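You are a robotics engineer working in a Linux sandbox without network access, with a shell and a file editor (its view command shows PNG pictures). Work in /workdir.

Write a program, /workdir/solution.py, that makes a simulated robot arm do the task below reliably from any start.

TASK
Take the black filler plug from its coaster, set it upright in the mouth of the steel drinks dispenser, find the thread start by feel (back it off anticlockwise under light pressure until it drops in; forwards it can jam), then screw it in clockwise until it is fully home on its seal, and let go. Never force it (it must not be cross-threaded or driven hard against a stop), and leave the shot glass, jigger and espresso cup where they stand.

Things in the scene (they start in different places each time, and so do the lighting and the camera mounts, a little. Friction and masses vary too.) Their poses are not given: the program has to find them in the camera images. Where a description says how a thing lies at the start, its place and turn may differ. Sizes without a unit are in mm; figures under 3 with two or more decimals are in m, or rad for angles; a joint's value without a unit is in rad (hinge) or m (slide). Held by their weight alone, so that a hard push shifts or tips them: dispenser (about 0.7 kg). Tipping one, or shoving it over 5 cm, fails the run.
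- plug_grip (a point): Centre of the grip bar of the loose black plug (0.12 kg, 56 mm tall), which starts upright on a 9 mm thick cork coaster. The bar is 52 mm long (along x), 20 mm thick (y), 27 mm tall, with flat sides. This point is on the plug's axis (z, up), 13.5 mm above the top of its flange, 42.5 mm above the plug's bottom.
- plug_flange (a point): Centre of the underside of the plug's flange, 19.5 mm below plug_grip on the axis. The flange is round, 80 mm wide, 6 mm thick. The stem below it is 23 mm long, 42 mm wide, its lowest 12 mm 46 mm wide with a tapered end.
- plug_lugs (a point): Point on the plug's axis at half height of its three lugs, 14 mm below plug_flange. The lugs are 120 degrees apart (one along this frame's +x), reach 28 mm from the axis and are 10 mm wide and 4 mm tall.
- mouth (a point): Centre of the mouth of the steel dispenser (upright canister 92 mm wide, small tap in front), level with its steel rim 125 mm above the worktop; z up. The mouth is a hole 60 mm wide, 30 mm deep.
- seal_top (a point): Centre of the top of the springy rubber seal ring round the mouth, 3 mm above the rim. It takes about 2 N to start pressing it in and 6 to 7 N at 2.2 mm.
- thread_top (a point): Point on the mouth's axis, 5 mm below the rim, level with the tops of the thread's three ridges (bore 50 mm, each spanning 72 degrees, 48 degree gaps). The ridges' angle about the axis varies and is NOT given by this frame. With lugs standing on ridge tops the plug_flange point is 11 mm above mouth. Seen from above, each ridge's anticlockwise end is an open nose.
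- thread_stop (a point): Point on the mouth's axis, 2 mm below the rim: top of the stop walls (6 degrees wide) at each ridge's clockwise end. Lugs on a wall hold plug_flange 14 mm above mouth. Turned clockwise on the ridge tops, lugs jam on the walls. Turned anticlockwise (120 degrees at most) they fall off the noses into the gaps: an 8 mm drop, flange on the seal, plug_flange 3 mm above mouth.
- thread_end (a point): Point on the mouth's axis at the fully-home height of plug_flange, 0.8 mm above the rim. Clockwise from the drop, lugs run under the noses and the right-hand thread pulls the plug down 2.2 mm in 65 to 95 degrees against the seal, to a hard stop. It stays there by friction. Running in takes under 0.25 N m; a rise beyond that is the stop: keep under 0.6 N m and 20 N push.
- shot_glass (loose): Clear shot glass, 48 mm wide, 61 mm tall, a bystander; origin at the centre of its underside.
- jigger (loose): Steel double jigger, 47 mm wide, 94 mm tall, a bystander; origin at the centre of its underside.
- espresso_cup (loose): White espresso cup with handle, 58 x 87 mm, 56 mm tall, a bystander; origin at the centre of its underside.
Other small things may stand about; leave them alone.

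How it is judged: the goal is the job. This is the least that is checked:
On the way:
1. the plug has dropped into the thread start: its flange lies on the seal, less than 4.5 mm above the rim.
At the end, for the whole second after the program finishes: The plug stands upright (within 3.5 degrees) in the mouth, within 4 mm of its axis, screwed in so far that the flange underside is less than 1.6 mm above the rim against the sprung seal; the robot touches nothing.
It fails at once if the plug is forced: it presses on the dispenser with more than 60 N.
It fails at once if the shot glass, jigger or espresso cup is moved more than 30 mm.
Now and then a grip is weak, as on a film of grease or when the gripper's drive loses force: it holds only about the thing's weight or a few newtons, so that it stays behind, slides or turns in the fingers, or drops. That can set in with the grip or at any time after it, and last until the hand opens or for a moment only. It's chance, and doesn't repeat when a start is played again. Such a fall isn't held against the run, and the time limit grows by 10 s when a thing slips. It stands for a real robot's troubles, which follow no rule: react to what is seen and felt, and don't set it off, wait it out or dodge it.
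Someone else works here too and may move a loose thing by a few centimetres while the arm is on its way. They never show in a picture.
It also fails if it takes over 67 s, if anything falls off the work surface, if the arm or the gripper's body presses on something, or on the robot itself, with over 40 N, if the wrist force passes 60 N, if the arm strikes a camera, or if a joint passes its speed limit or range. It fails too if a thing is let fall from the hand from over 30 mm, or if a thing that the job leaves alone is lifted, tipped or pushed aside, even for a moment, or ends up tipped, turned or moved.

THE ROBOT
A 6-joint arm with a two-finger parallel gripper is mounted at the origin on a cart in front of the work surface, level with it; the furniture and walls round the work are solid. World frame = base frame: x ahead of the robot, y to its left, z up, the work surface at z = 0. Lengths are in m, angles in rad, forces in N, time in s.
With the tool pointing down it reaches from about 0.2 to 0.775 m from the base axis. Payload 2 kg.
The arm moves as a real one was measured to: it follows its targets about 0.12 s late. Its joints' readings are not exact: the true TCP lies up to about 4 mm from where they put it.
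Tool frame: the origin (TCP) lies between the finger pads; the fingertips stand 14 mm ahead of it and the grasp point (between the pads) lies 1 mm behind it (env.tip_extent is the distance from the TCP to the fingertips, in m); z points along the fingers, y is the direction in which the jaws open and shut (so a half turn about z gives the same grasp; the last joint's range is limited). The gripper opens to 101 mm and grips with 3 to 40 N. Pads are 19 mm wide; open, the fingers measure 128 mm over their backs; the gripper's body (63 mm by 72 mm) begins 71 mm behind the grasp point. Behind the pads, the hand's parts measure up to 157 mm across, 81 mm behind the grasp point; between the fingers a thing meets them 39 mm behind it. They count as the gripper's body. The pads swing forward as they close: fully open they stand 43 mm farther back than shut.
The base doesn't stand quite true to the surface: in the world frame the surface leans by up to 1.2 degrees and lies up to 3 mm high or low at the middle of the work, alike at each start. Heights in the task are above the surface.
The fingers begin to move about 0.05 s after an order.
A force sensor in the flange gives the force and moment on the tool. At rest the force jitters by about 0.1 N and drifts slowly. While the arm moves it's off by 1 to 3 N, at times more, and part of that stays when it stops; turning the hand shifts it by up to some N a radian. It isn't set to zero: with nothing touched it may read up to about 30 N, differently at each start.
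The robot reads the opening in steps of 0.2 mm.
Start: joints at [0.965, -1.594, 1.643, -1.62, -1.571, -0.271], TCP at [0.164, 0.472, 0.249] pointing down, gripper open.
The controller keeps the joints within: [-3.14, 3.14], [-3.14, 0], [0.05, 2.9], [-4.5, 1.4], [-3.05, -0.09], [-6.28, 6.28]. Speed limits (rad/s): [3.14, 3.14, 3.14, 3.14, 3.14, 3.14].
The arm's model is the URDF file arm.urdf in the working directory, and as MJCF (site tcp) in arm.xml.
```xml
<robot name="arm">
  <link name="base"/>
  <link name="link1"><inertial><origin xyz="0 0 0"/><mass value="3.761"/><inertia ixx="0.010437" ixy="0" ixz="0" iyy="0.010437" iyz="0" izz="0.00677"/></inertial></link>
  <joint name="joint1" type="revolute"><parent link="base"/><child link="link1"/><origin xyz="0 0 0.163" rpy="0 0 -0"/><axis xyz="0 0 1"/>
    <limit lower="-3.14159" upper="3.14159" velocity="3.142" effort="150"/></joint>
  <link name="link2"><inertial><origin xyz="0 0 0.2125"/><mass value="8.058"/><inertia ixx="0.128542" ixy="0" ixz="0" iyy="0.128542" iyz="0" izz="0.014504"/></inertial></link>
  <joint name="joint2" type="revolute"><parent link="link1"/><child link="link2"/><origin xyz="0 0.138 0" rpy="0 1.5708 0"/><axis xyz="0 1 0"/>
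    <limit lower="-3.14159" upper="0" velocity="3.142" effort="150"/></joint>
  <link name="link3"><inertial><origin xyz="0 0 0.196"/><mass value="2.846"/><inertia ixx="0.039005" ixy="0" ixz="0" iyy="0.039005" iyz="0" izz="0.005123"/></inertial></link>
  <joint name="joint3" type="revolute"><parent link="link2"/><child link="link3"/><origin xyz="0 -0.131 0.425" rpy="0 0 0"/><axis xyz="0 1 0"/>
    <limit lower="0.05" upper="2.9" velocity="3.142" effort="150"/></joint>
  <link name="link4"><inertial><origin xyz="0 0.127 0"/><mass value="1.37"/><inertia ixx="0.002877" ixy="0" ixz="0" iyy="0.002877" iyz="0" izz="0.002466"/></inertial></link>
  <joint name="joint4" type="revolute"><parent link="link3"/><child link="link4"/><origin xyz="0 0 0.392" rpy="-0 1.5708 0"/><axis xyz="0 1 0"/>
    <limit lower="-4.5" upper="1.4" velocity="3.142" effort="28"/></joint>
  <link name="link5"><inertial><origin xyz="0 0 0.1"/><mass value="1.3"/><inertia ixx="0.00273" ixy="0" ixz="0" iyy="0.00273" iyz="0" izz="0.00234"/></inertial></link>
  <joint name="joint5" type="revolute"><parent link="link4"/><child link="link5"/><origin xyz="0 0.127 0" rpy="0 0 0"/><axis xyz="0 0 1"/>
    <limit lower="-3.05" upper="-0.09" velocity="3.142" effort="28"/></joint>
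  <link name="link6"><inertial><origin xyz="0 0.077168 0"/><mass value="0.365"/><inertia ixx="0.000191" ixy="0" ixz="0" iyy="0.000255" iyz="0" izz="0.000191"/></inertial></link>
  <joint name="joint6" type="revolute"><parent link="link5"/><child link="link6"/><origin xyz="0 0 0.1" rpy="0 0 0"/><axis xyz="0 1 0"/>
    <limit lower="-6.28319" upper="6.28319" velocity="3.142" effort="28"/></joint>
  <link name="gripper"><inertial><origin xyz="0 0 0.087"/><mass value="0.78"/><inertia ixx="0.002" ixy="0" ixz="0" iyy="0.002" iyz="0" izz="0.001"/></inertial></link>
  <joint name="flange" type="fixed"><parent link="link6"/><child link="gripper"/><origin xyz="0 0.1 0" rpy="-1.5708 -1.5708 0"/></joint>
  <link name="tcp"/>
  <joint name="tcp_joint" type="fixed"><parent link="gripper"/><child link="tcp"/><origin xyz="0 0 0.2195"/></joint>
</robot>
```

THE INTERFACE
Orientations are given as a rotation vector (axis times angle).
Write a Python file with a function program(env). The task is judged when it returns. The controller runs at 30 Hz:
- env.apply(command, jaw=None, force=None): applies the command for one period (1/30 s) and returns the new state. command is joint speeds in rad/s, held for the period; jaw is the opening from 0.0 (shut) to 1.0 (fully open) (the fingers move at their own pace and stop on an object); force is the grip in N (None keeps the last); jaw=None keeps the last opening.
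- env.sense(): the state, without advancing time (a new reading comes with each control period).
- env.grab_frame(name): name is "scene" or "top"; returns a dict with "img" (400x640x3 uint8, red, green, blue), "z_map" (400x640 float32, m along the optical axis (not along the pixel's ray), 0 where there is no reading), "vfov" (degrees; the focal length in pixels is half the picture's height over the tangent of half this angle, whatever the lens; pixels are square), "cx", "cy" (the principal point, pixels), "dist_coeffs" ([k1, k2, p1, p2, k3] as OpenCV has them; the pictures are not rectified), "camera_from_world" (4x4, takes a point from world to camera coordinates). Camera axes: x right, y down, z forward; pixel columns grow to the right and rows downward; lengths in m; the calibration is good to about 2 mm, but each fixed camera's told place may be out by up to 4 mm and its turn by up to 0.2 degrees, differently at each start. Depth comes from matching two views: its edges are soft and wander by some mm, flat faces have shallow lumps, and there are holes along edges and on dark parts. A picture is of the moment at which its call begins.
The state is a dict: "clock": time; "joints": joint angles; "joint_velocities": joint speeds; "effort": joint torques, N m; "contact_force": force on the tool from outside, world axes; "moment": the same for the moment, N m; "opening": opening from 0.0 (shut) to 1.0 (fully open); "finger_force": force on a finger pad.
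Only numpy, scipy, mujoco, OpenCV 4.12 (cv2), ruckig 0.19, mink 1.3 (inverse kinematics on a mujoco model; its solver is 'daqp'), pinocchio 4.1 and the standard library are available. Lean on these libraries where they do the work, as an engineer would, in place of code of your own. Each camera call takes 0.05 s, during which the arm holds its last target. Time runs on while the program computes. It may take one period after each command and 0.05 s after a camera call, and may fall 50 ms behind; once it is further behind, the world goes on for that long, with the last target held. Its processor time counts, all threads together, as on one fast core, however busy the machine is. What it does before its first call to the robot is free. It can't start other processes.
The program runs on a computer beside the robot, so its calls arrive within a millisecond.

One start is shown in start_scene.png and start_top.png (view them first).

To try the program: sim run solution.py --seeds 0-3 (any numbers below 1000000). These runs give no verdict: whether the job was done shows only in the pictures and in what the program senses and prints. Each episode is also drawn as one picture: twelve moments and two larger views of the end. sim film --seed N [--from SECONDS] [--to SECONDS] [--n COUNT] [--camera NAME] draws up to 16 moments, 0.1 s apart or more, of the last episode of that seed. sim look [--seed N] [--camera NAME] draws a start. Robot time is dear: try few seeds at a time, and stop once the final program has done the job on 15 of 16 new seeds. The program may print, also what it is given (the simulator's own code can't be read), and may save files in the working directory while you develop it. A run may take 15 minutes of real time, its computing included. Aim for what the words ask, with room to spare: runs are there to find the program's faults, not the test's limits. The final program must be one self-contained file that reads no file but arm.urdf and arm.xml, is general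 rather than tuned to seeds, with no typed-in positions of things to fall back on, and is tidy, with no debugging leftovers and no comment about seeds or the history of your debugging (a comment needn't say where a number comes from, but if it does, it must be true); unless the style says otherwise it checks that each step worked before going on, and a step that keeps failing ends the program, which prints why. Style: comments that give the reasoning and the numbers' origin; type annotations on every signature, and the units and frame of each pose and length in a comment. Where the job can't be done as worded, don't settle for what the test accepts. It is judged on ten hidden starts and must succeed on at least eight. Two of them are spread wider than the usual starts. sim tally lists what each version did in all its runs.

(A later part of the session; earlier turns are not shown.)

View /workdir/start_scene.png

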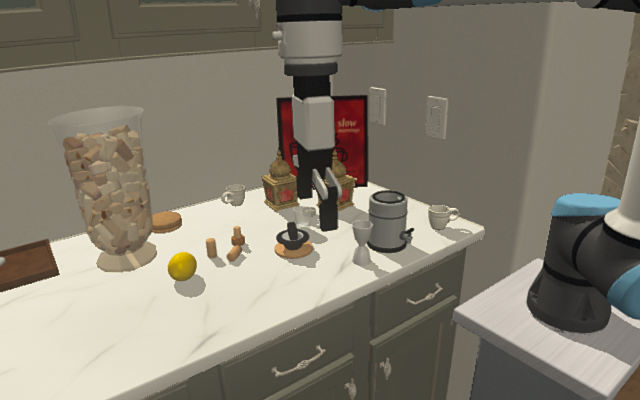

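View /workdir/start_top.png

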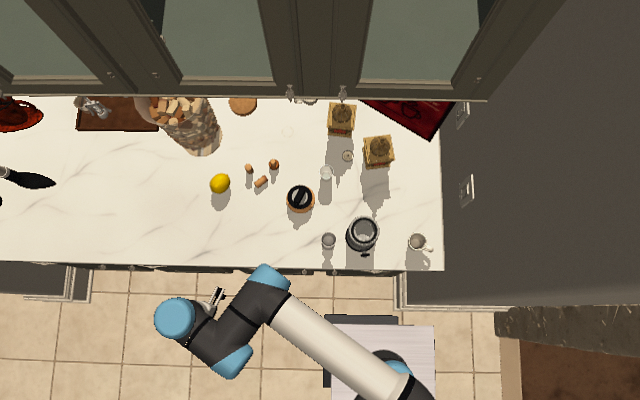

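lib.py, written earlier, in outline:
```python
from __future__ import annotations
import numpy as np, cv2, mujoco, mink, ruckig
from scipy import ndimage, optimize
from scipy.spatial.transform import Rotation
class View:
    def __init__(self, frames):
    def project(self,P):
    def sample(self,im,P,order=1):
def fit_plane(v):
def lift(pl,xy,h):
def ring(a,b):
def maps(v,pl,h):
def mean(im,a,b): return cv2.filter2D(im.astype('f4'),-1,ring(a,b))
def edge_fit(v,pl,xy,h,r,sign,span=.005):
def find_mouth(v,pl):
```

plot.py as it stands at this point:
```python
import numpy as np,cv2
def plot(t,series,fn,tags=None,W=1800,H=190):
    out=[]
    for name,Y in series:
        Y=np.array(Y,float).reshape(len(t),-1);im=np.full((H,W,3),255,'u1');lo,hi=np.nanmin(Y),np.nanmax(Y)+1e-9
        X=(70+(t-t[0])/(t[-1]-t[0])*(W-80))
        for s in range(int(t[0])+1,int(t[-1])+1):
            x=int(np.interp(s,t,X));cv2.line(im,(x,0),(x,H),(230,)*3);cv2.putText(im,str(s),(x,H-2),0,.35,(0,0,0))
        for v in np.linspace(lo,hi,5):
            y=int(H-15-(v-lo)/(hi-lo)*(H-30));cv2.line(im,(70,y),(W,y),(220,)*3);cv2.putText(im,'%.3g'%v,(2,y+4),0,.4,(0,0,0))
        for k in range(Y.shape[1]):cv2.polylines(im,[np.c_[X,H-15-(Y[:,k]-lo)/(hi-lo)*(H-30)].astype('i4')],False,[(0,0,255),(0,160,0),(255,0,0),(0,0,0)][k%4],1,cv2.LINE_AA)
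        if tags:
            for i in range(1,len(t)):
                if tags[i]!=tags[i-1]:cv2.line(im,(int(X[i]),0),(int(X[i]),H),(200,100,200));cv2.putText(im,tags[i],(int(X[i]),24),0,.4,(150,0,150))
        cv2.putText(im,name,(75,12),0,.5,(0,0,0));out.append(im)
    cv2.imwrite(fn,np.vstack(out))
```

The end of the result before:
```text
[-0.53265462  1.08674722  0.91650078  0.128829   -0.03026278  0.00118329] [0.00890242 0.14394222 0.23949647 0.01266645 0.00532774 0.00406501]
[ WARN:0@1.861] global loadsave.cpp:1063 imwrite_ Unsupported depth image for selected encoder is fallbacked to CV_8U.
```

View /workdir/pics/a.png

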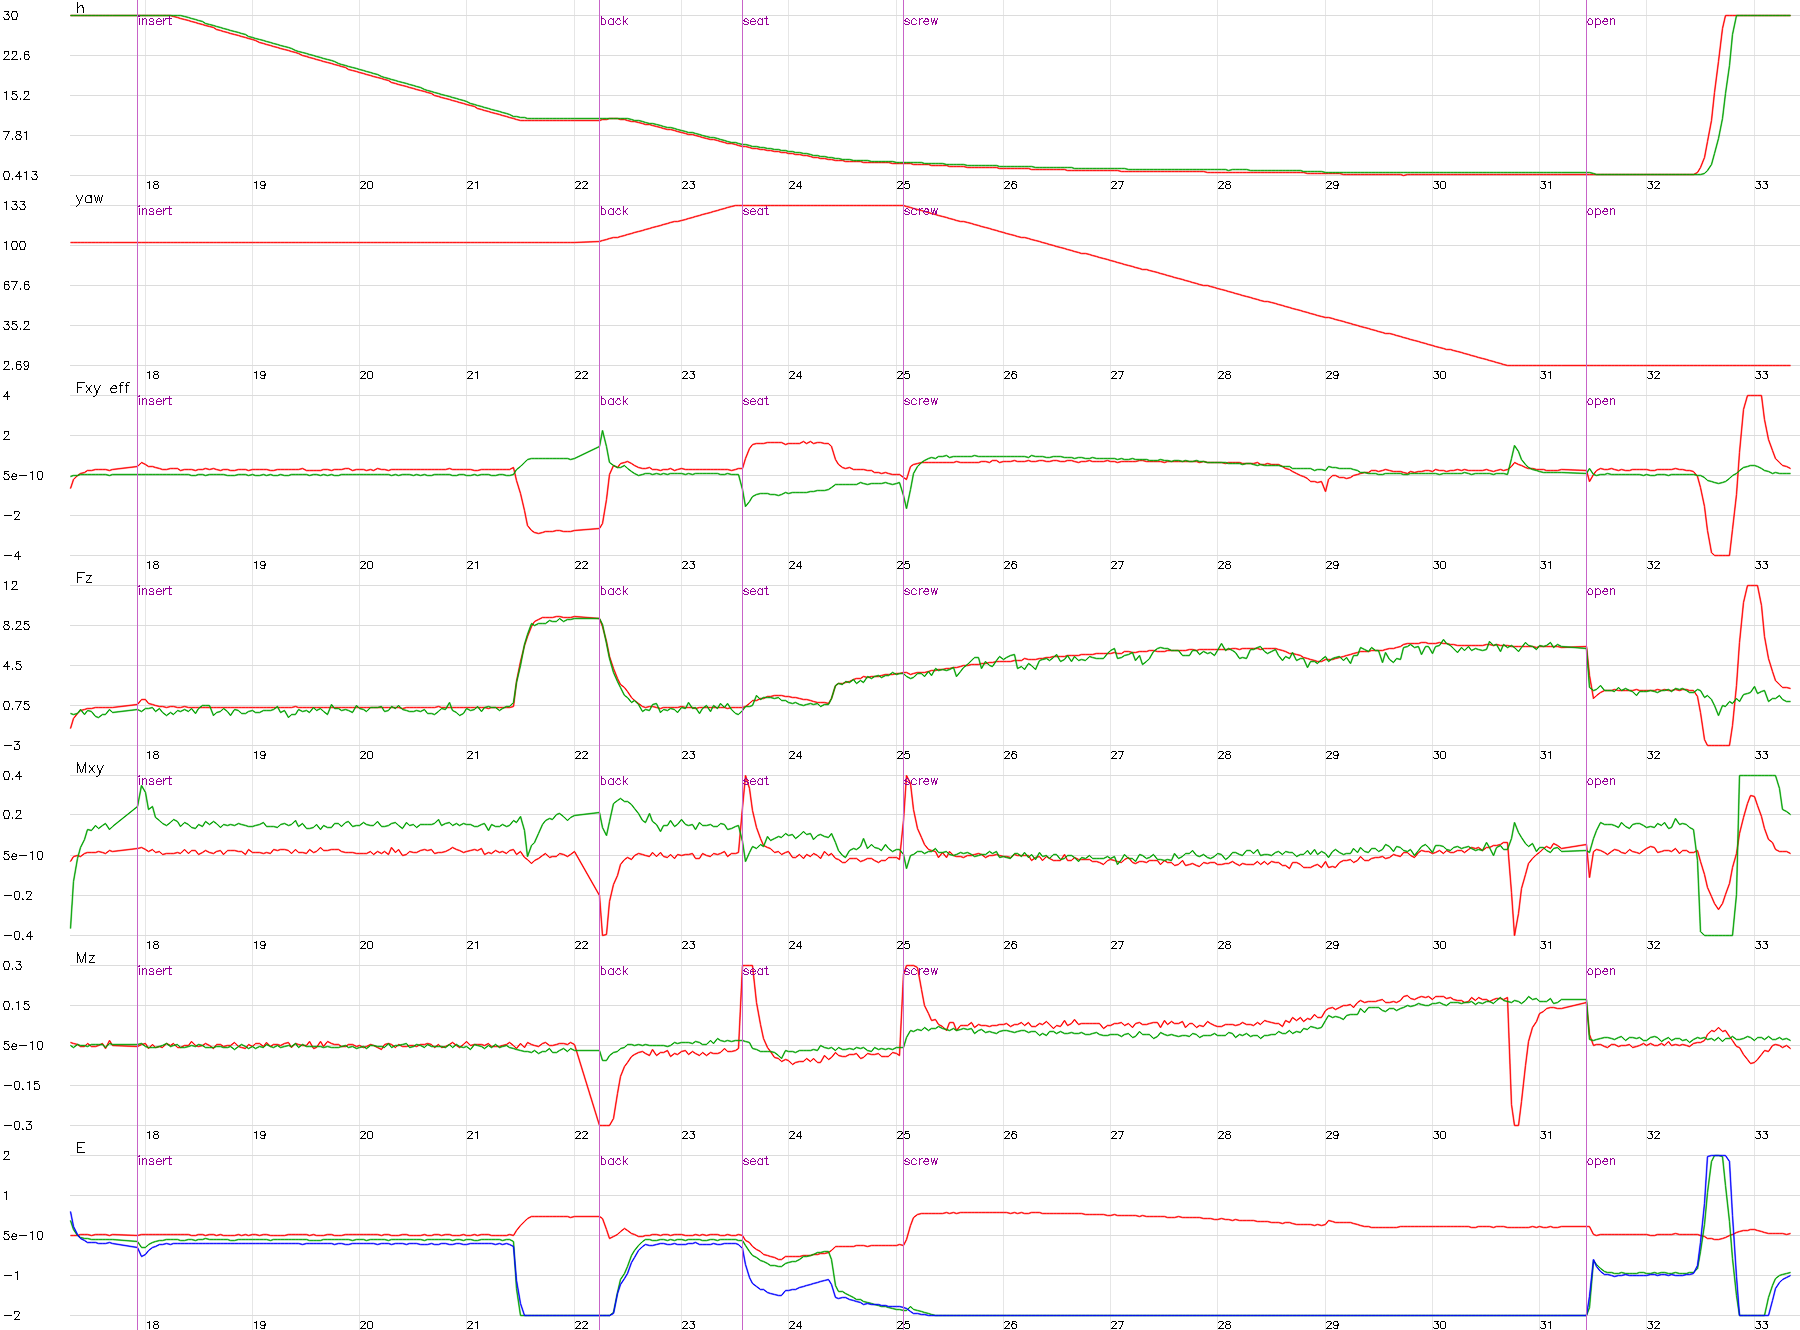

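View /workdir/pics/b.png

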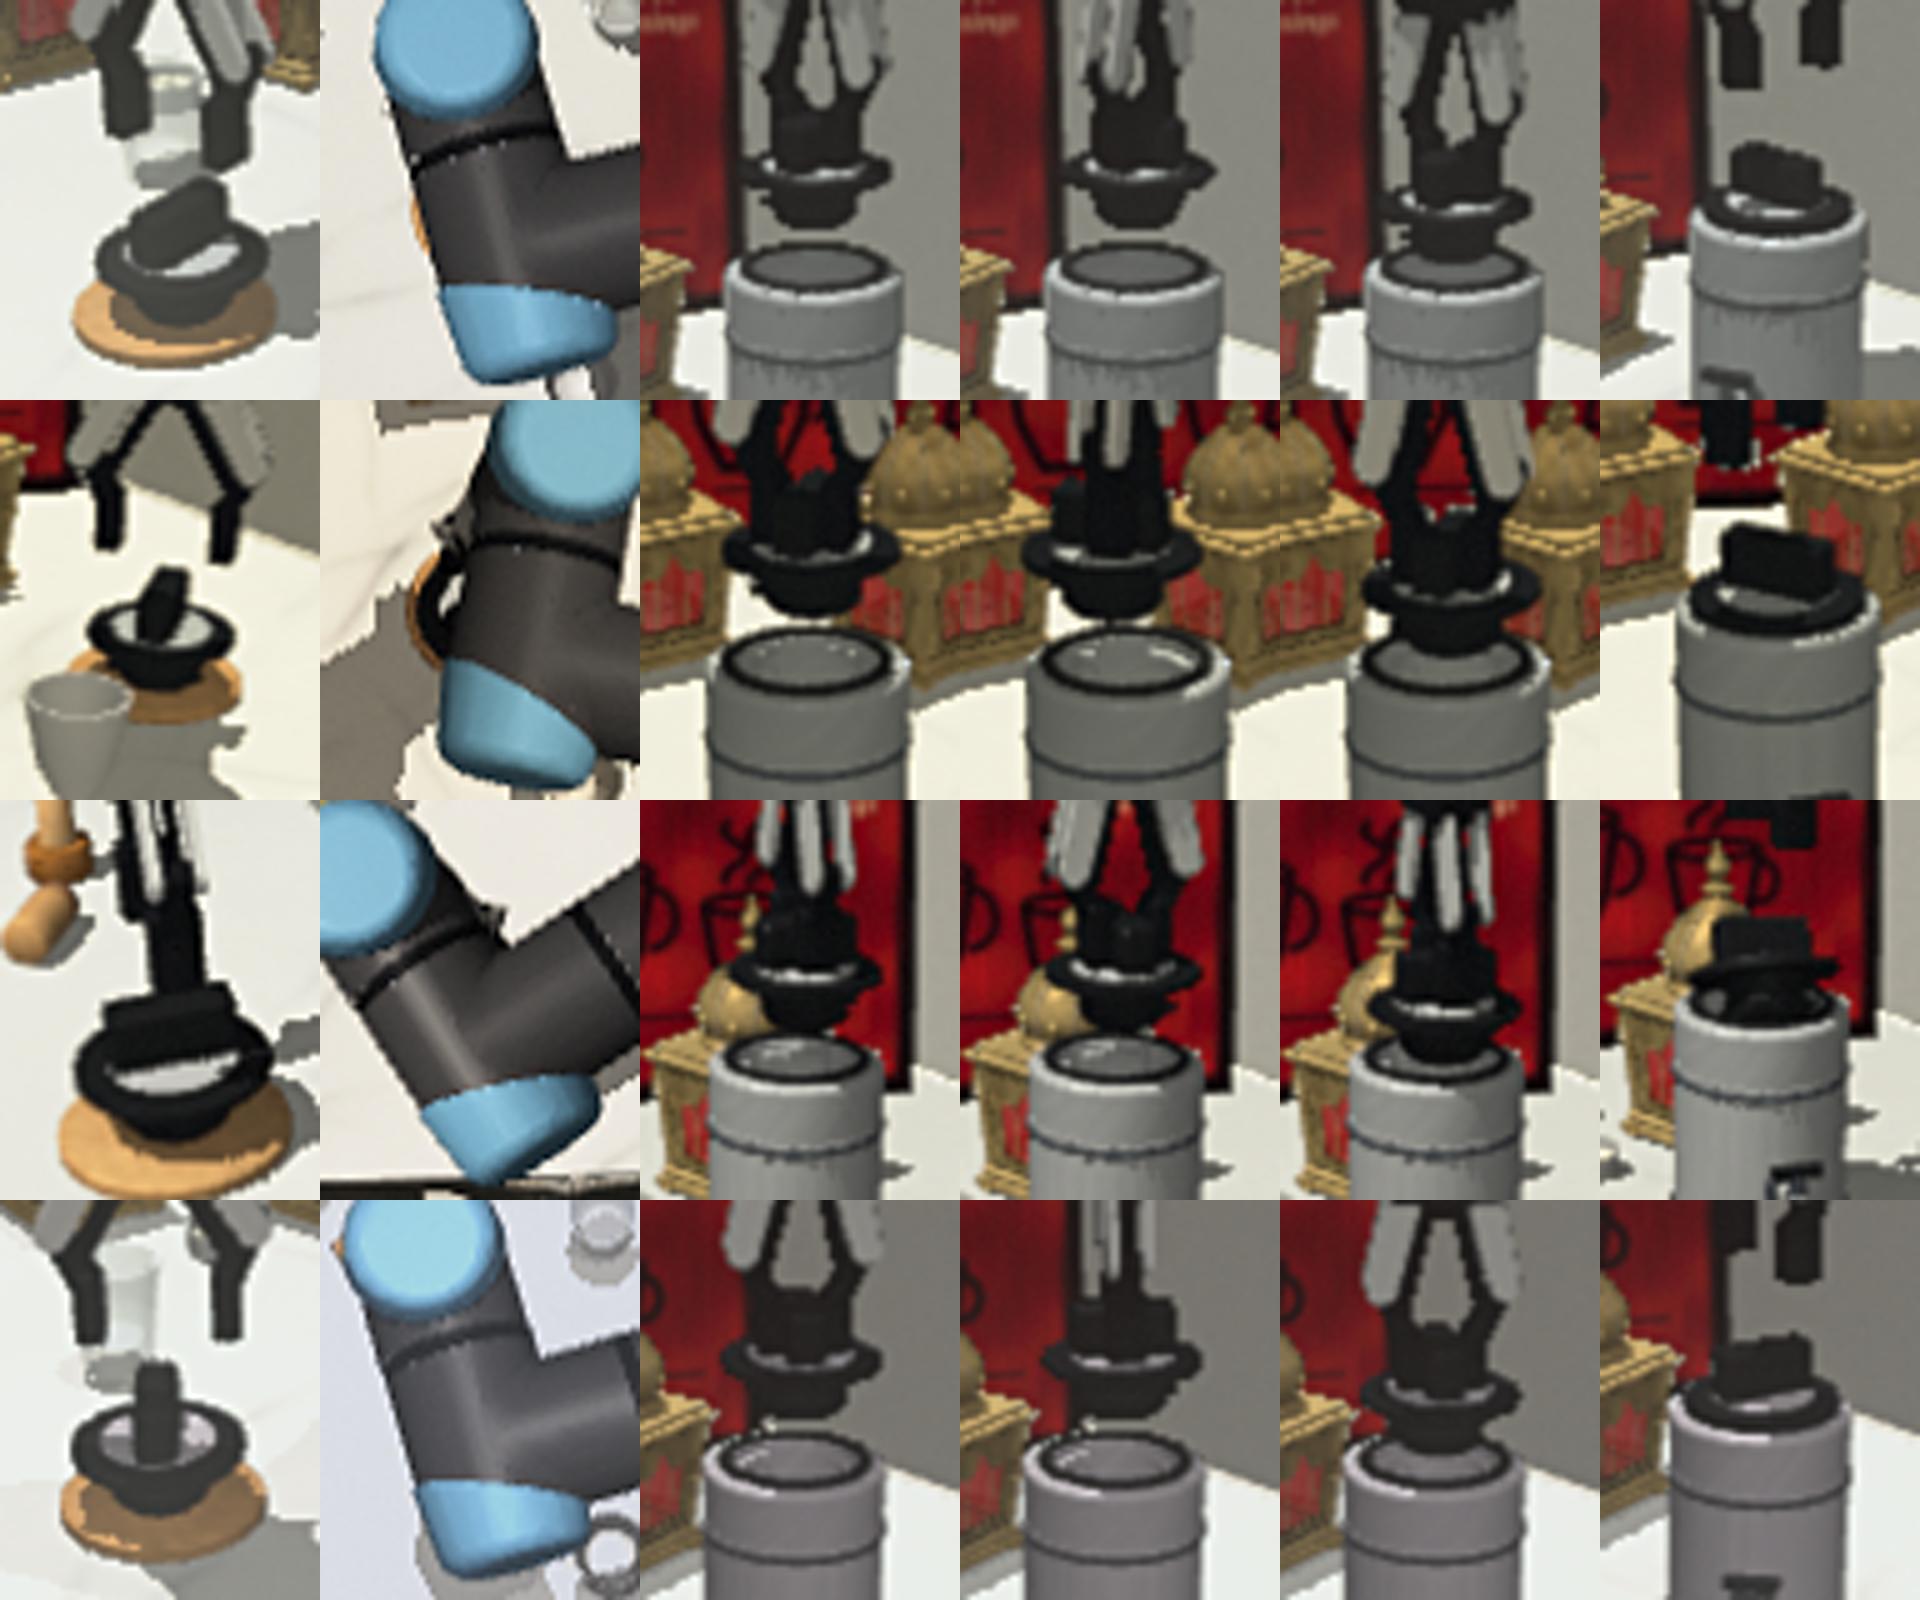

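```bash
cd /workdir; cat > t2.py <<'E'
from lib import *
import pickle,time
np.set_printoptions(precision=2,suppress=True,linewidth=200,legacy='1.25')
PLUG=[(.040,.006,90,135,1),(.040,.0,45,90,1),(.021,-.023,0,65,1),(.026,.006,0,60,-1)]
SEAL=[(.039,.003,90,180,1),(.039,.0,0,90,1),(.032,.003,0,90,-1),(.032,.0,90,150,-1)]
def match(v,arcs,c,R,reach=16,draw=None):
    to=R.T@(v.eye-c);a0=np.arctan2(to[1],to[0]);U=[];N=[]
    for r,z,a,b,s in arcs:
        for lo,hi in((a,b),(-b,-a)):
            t=a0+np.radians(np.arange(lo,hi+1,3));P=c+np.c_[r*np.cos(t),r*np.sin(t),z+0*t]@R.T;uv=v.project(P);d=np.gradient(uv,axis=0);U.append(uv);N.append(s*np.c_[-d[:,1],d[:,0]]/np.hypot(*d.T)[:,None])
    U=np.vstack(U);N=np.vstack(N)
    L=np.sqrt(v.value);gx,gy=[cv2.Sobel(L,-1,*k)/8 for k in((1,0),(0,1))]
    def score(sh):
        m=(U[None]+sh[:,None]).astype('f4');g=cv2.remap(gx,m,None,cv2.INTER_CUBIC)*N[:,0]+cv2.remap(gy,m,None,cv2.INTER_CUBIC)*N[:,1]
        return np.tanh(g).mean(1)
    best=np.zeros(2)
    for span,st in((reach,1),(1,.1)):
        g=np.arange(-span,span+1e-6,st);sh=best+np.dstack(np.meshgrid(g,g)).reshape(-1,2);sc=score(sh);best=sh[sc.argmax()]
    if draw is not None:draw.append(U+best)
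    return best*np.linalg.norm(v.T[2,:3]@(c-v.eye))/v.focal,sc.max()
if __name__=='__main__':
 rows=[]
 for k in (265,21,431,311):
    d=pickle.load(open(f'data/e1_{k}.pkl','rb'));r=[];print(k)
    for n in('lo','grip','over','over90','near','in','home','end'):
        f=pickle.load(open(f'data/f1_{k}_{n}.pkl','rb'));v=View(f['scene']);x=f['x'];R=Rotation.from_rotvec([x[4],x[5],0]).as_matrix()
        c=d['p']-[0,0,.0235] if n=='lo' else d['m'] if n=='end' else x[:3]-[0,0,d['zg']];dr=[]
        t=time.process_time();a=match(v,PLUG,c,R,draw=dr);t=time.process_time()-t
        b=match(v,SEAL,d['m'],R,draw=dr)
        print(n.ljust(7),a[0]*1e3,round(a[1],2),b[0]*1e3,round(b[1],2),(a[0]-b[0])*1e3,round(t,3))
        if n in('lo','over','over90','near','end'):
            u=v.project(c).astype(int)-[26,22];im=cv2.resize(v.rgb[u[1]:u[1]+56,u[0]:u[0]+52],None,fx=7,fy=7,interpolation=cv2.INTER_CUBIC).clip(0,255).astype('u1')
            for U in dr:
                for q in U:cv2.circle(im,tuple(((q-u+.5)*7-.5).round().astype(int).tolist()),1,(0,255,0),-1)
            r.append(im)
    rows.append(np.hstack(r))
 cv2.imwrite('pics/b.png',np.vstack(rows)[...,::-1])
E
python t2.py
cat > t3.py <<'E'
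import pickle,numpy as np,mujoco
from plot import plot
np.set_printoptions(precision=3,suppress=True,linewidth=200)
d=pickle.load(open('data/e1_431.pkl','rb'));print([(l['clock'],l['p']-d['m']) for l in d['log'] if abs(l['clock']-12.3)<.04])
m=mujoco.MjModel.from_xml_path('arm.xml');dd=mujoco.MjData(m)
for k in (21,311,265):
  d=pickle.load(open(f'data/e1_{k}.pkl','rb'));L=d['log'];W=[];E=[];T=[];V=[];tags=[];A=[]
  for a,l,b in zip(L,L[1:],L[2:]):
    if b['clock']-a['clock']>.07:continue
    dd.qpos[:]=l['joints'];dd.qvel[:]=(b['joints']-a['joints'])*15;dd.qacc[:]=(a['joints']+b['joints']-2*l['joints'])*900;mujoco.mj_inverse(m,dd);J=np.zeros((6,6));mujoco.mj_jacSite(m,dd,J[:3],J[3:],0);e=dd.qfrc_inverse-l['effort'];E.append(e);V.append(dd.qvel.copy());A.append(dd.qacc.copy());W.append(np.linalg.solve(J.T,e));T.append(l['clock']);tags.append(l['tag'])
  W,E,T,V,A=map(np.array,(W,E,T,V,A));s=np.isin(tags,['go']);print('visc',[np.linalg.lstsq(np.c_[V[s,j],A[s,j],np.ones(s.sum())],E[s,j],rcond=None)[0] for j in range(6)])
  print(W[(T>5)&(T<7)].mean(0),W[(T>5)&(T<7)].std(0),W[(T>18.5)&(T<20)].mean(0))
plot(T,[('Fxy',np.clip(W[:,:2],-4,4)),('Fz',np.clip(W[:,2],-4,8)),('Mxy',np.clip(W[:,3:5],-.4,.4)),('Mz',np.clip(W[:,5],-.3,.3))],'pics/a.png',tags,H=280)
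E
python t3.py
```

View /workdir/pics/b.png

View /workdir/pics/a.png

```text
265
lo      [5.9  3.86] 0.87 [7.26 4.67] 0.95 [-1.36 -0.81] 0.025
grip    [5.45 3.63] 0.89 [7.26 4.67] 0.95 [-1.81 -1.04] 0.021
over    [4.85 5.1 ] 0.81 [7.26 4.41] 0.92 [-2.41  0.69] 0.019
over90  [7.65 5.1 ] 0.79 [7.26 4.41] 0.92 [0.39 0.69] 0.019
near    [3.85 5.13] 0.79 [7.26 4.41] 0.82 [-3.41  0.72] 0.018
in      [-10.08  -5.95] 0.39 [ 3.11 -7.78] 0.45 [-13.19   1.84] 0.017
home    [5.71 5.19] 0.58 [7.78 1.3 ] 0.63 [-2.08  3.89] 0.019
end     [5.19 3.89] 0.58 [7.52 1.3 ] 0.64 [-2.33  2.59] 0.017
21
lo      [ 0.26 -2.88] 0.97 [ 1.33 -2.87] 0.98 [-1.06 -0.01] 0.016
grip    [ 0.79 -3.14] 0.95 [ 1.33 -2.87] 0.98 [-0.54 -0.27] 0.019
over    [ 3.03 -3.68] 0.9 [ 1.33 -2.87] 0.98 [ 1.71 -0.81] 0.018
over90  [-5.2  -3.03] 0.84 [ 1.55 -2.65] 0.96 [-6.75 -0.38] 0.018
near    [ 3.05 -3.49] 0.9 [ 1.55 -2.87] 0.87 [ 1.51 -0.62] 0.019
in      [ 2.64 -4.84] 0.77 [  2.87 -17.23] 0.48 [-0.23 12.39] 0.021
home    [ 6.19 -0.  ] 0.67 [ 4.86 -3.09] 0.58 [1.33 3.09] 0.02
end     [ 6.41 -0.  ] 0.67 [ 8.62 -2.65] 0.61 [-2.21  2.65] 0.019
431
lo      [1.59 4.17] 0.98 [1.54 4.89] 0.98 [ 0.04 -0.72] 0.02
grip    [0.79 3.17] 0.98 [1.54 4.89] 0.98 [-0.75 -1.71] 0.02
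over    [0.76 4.3 ] 0.91 [-2.31 -1.03] 0.87 [3.07 5.33] 0.02
over90  [0.25 4.05] 0.9 [-2.31 -1.03] 0.87 [2.57 5.07] 0.02
near    [0.51 4.58] 0.97 [-2.31 -0.77] 0.85 [2.82 5.35] 0.021
in      [0.51 4.59] 0.96 [-2.31 -1.03] 0.69 [2.82 5.62] 0.019
home    [0.77 4.34] 0.97 [-2.31 -0.51] 0.66 [3.08 4.85] 0.02
end     [-10.03 -18.52] 0.57 [-2.57 -2.31] 0.56 [ -7.46 -16.2 ] 0.017
311
lo      [-3.58  0.22] 0.89 [-2.75  1.  ] 0.94 [-0.84 -0.78] 0.018
grip    [-1.12 -0.  ] 0.9 [-2.75  1.  ] 0.94 [ 1.63 -1.  ] 0.016
over    [-1.72 -0.25] 0.91 [-2.75  1.  ] 0.94 [ 1.03 -1.24] 0.019
over90  [-1.47 -0.25] 0.93 [-2.75  1.  ] 0.94 [ 1.27 -1.24] 0.019
near    [-1.98 -0.  ] 0.93 [-2.75  1.  ] 0.83 [ 0.77 -1.  ] 0.019
in      [-1.74 -2.24] 0.64 [ -1.75 -12.49] 0.43 [ 0.01 10.25] 0.018
home    [-1.75  0.5 ] 0.62 [-1. -2.] 0.56 [-0.75  2.5 ] 0.02
end     [-2.    0.75] 0.62 [-4.5  -2.25] 0.56 [2.5 3. ] 0.02
[(12.2917, array([-0.032,  0.078,  0.073])), (12.325, array([-0.027,  0.066,  0.073]))]
visc [array([-1.084,  0.811, -0.406]), array([-0.099,  0.898, -0.108]), array([-0.572,  0.596, -0.016]), array([-0.048,  0.079, -0.006]), array([-0.228,  0.005, -0.028]), array([-0.067,  0.073,  0.001])]
[ 0.207 -0.987 -0.103  0.279  0.047 -0.003] [0.175 0.093 0.126 0.03  0.058 0.008] [-0.242 -0.962 -1.195  0.281 -0.077  0.002]
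visc [array([-1.167,  0.803, -0.344]), array([-0.952,  0.823, -0.346]), array([-0.554,  0.582,  0.025]), array([-0.06 ,  0.079,  0.005]), array([-0.359, -0.011, -0.026]), array([-0.067,  0.072,  0.001])]
[-0.266 -1.038  0.163  0.301 -0.077  0.   ] [0.138 0.168 0.1   0.051 0.042 0.009] [ 0.139 -0.875 -0.922  0.241  0.033  0.001]
visc [array([-1.118,  0.815, -0.343]), array([-0.651,  0.837, -0.334]), array([-0.567,  0.583,  0.02 ]), array([-0.054,  0.079,  0.003]), array([-0.329, -0.015, -0.028]), array([-0.069,  0.072, -0.001])]
[-0.233 -0.993  0.129  0.287 -0.072 -0.001] [0.156 0.12  0.139 0.038 0.046 0.008] [ 0.253 -1.004 -1.69   0.276  0.062 -0.002]
```

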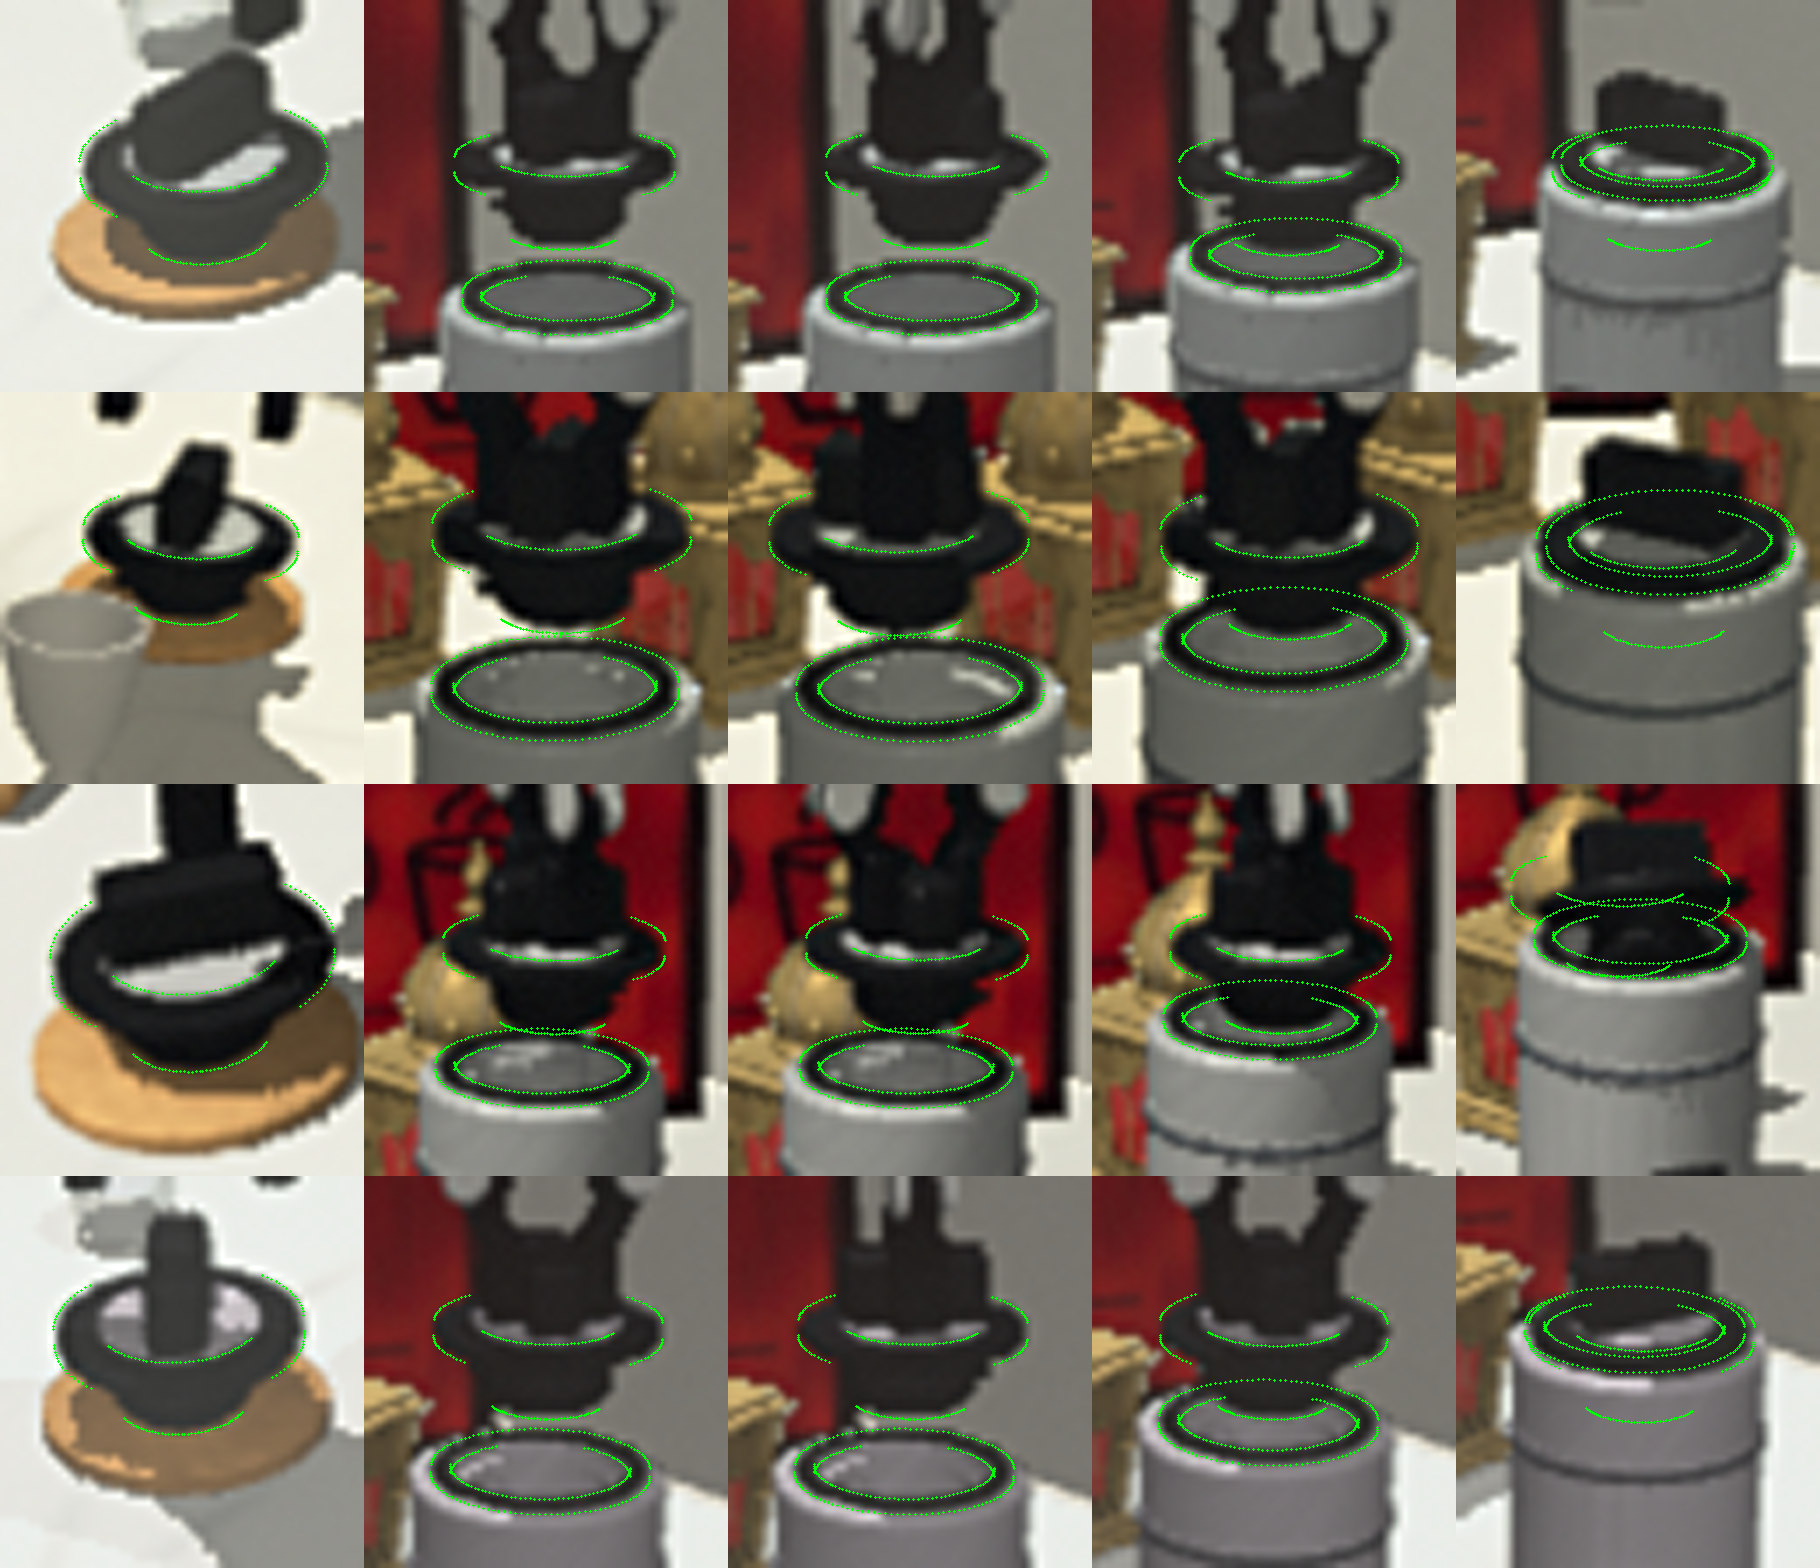

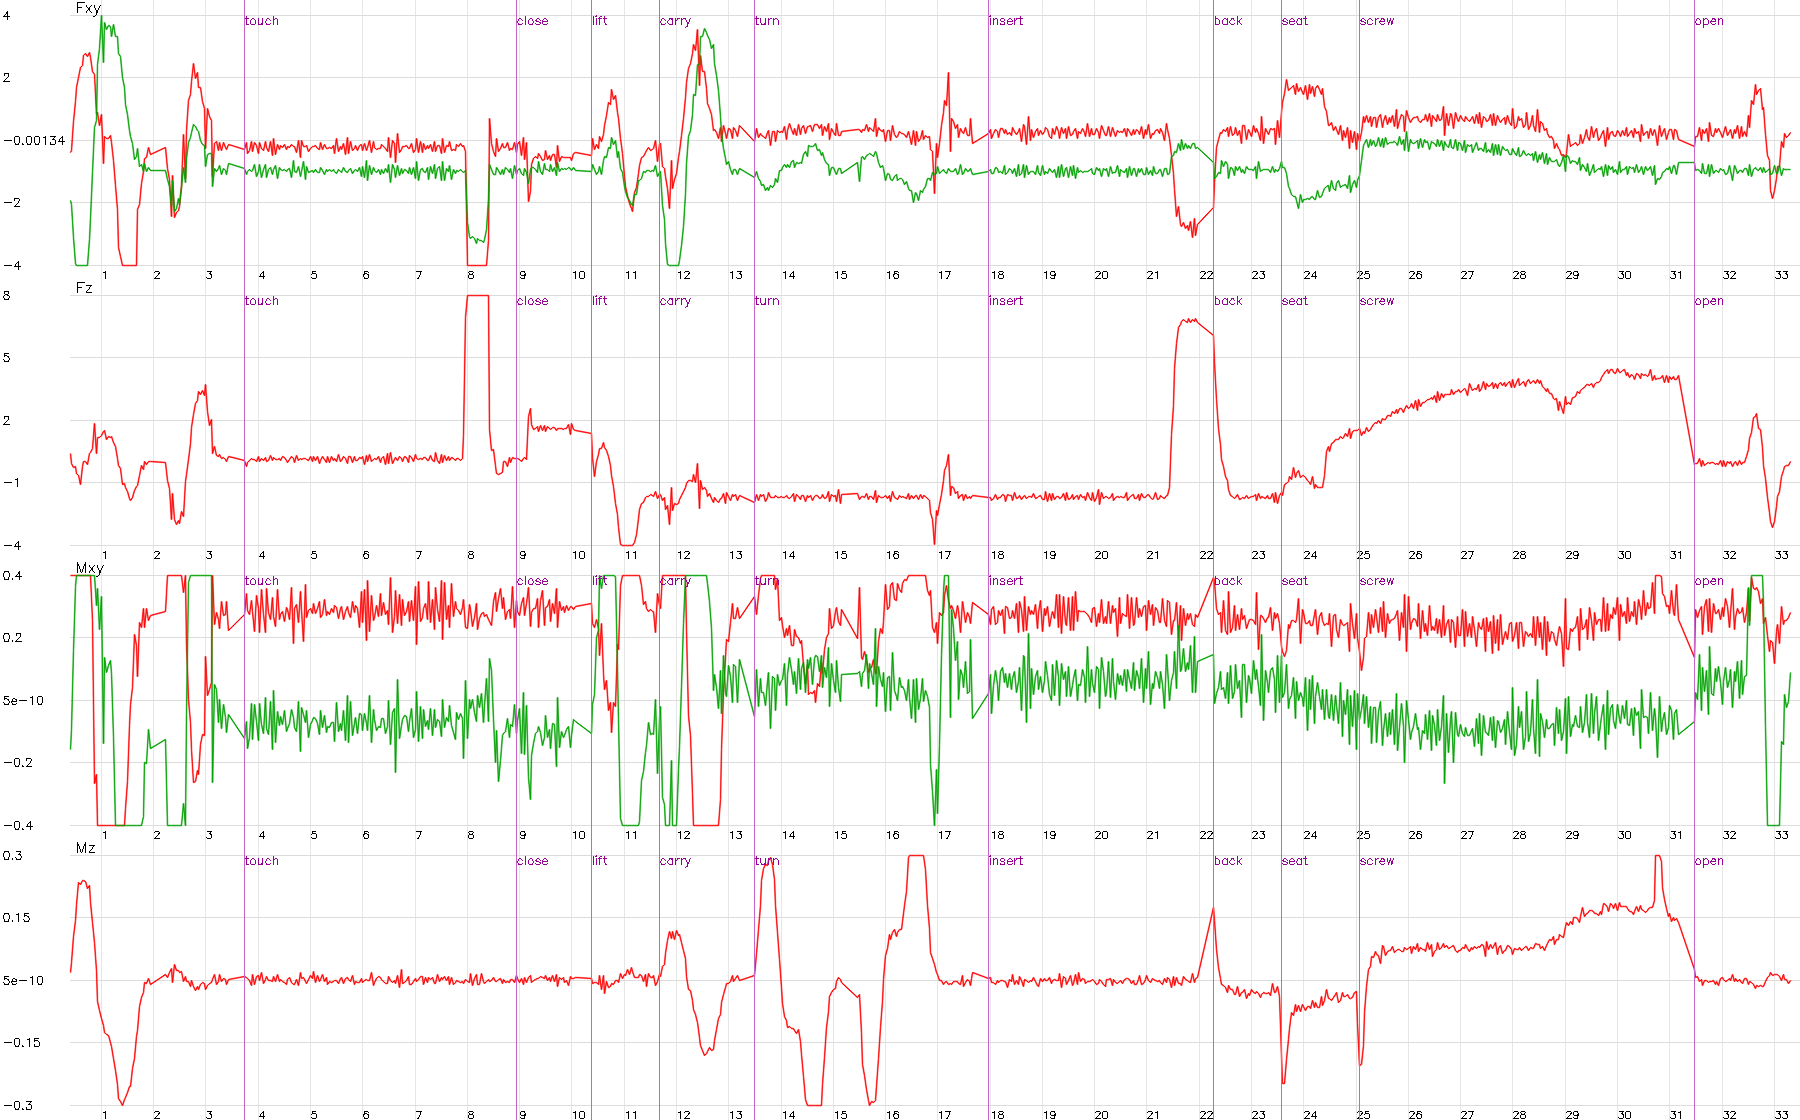

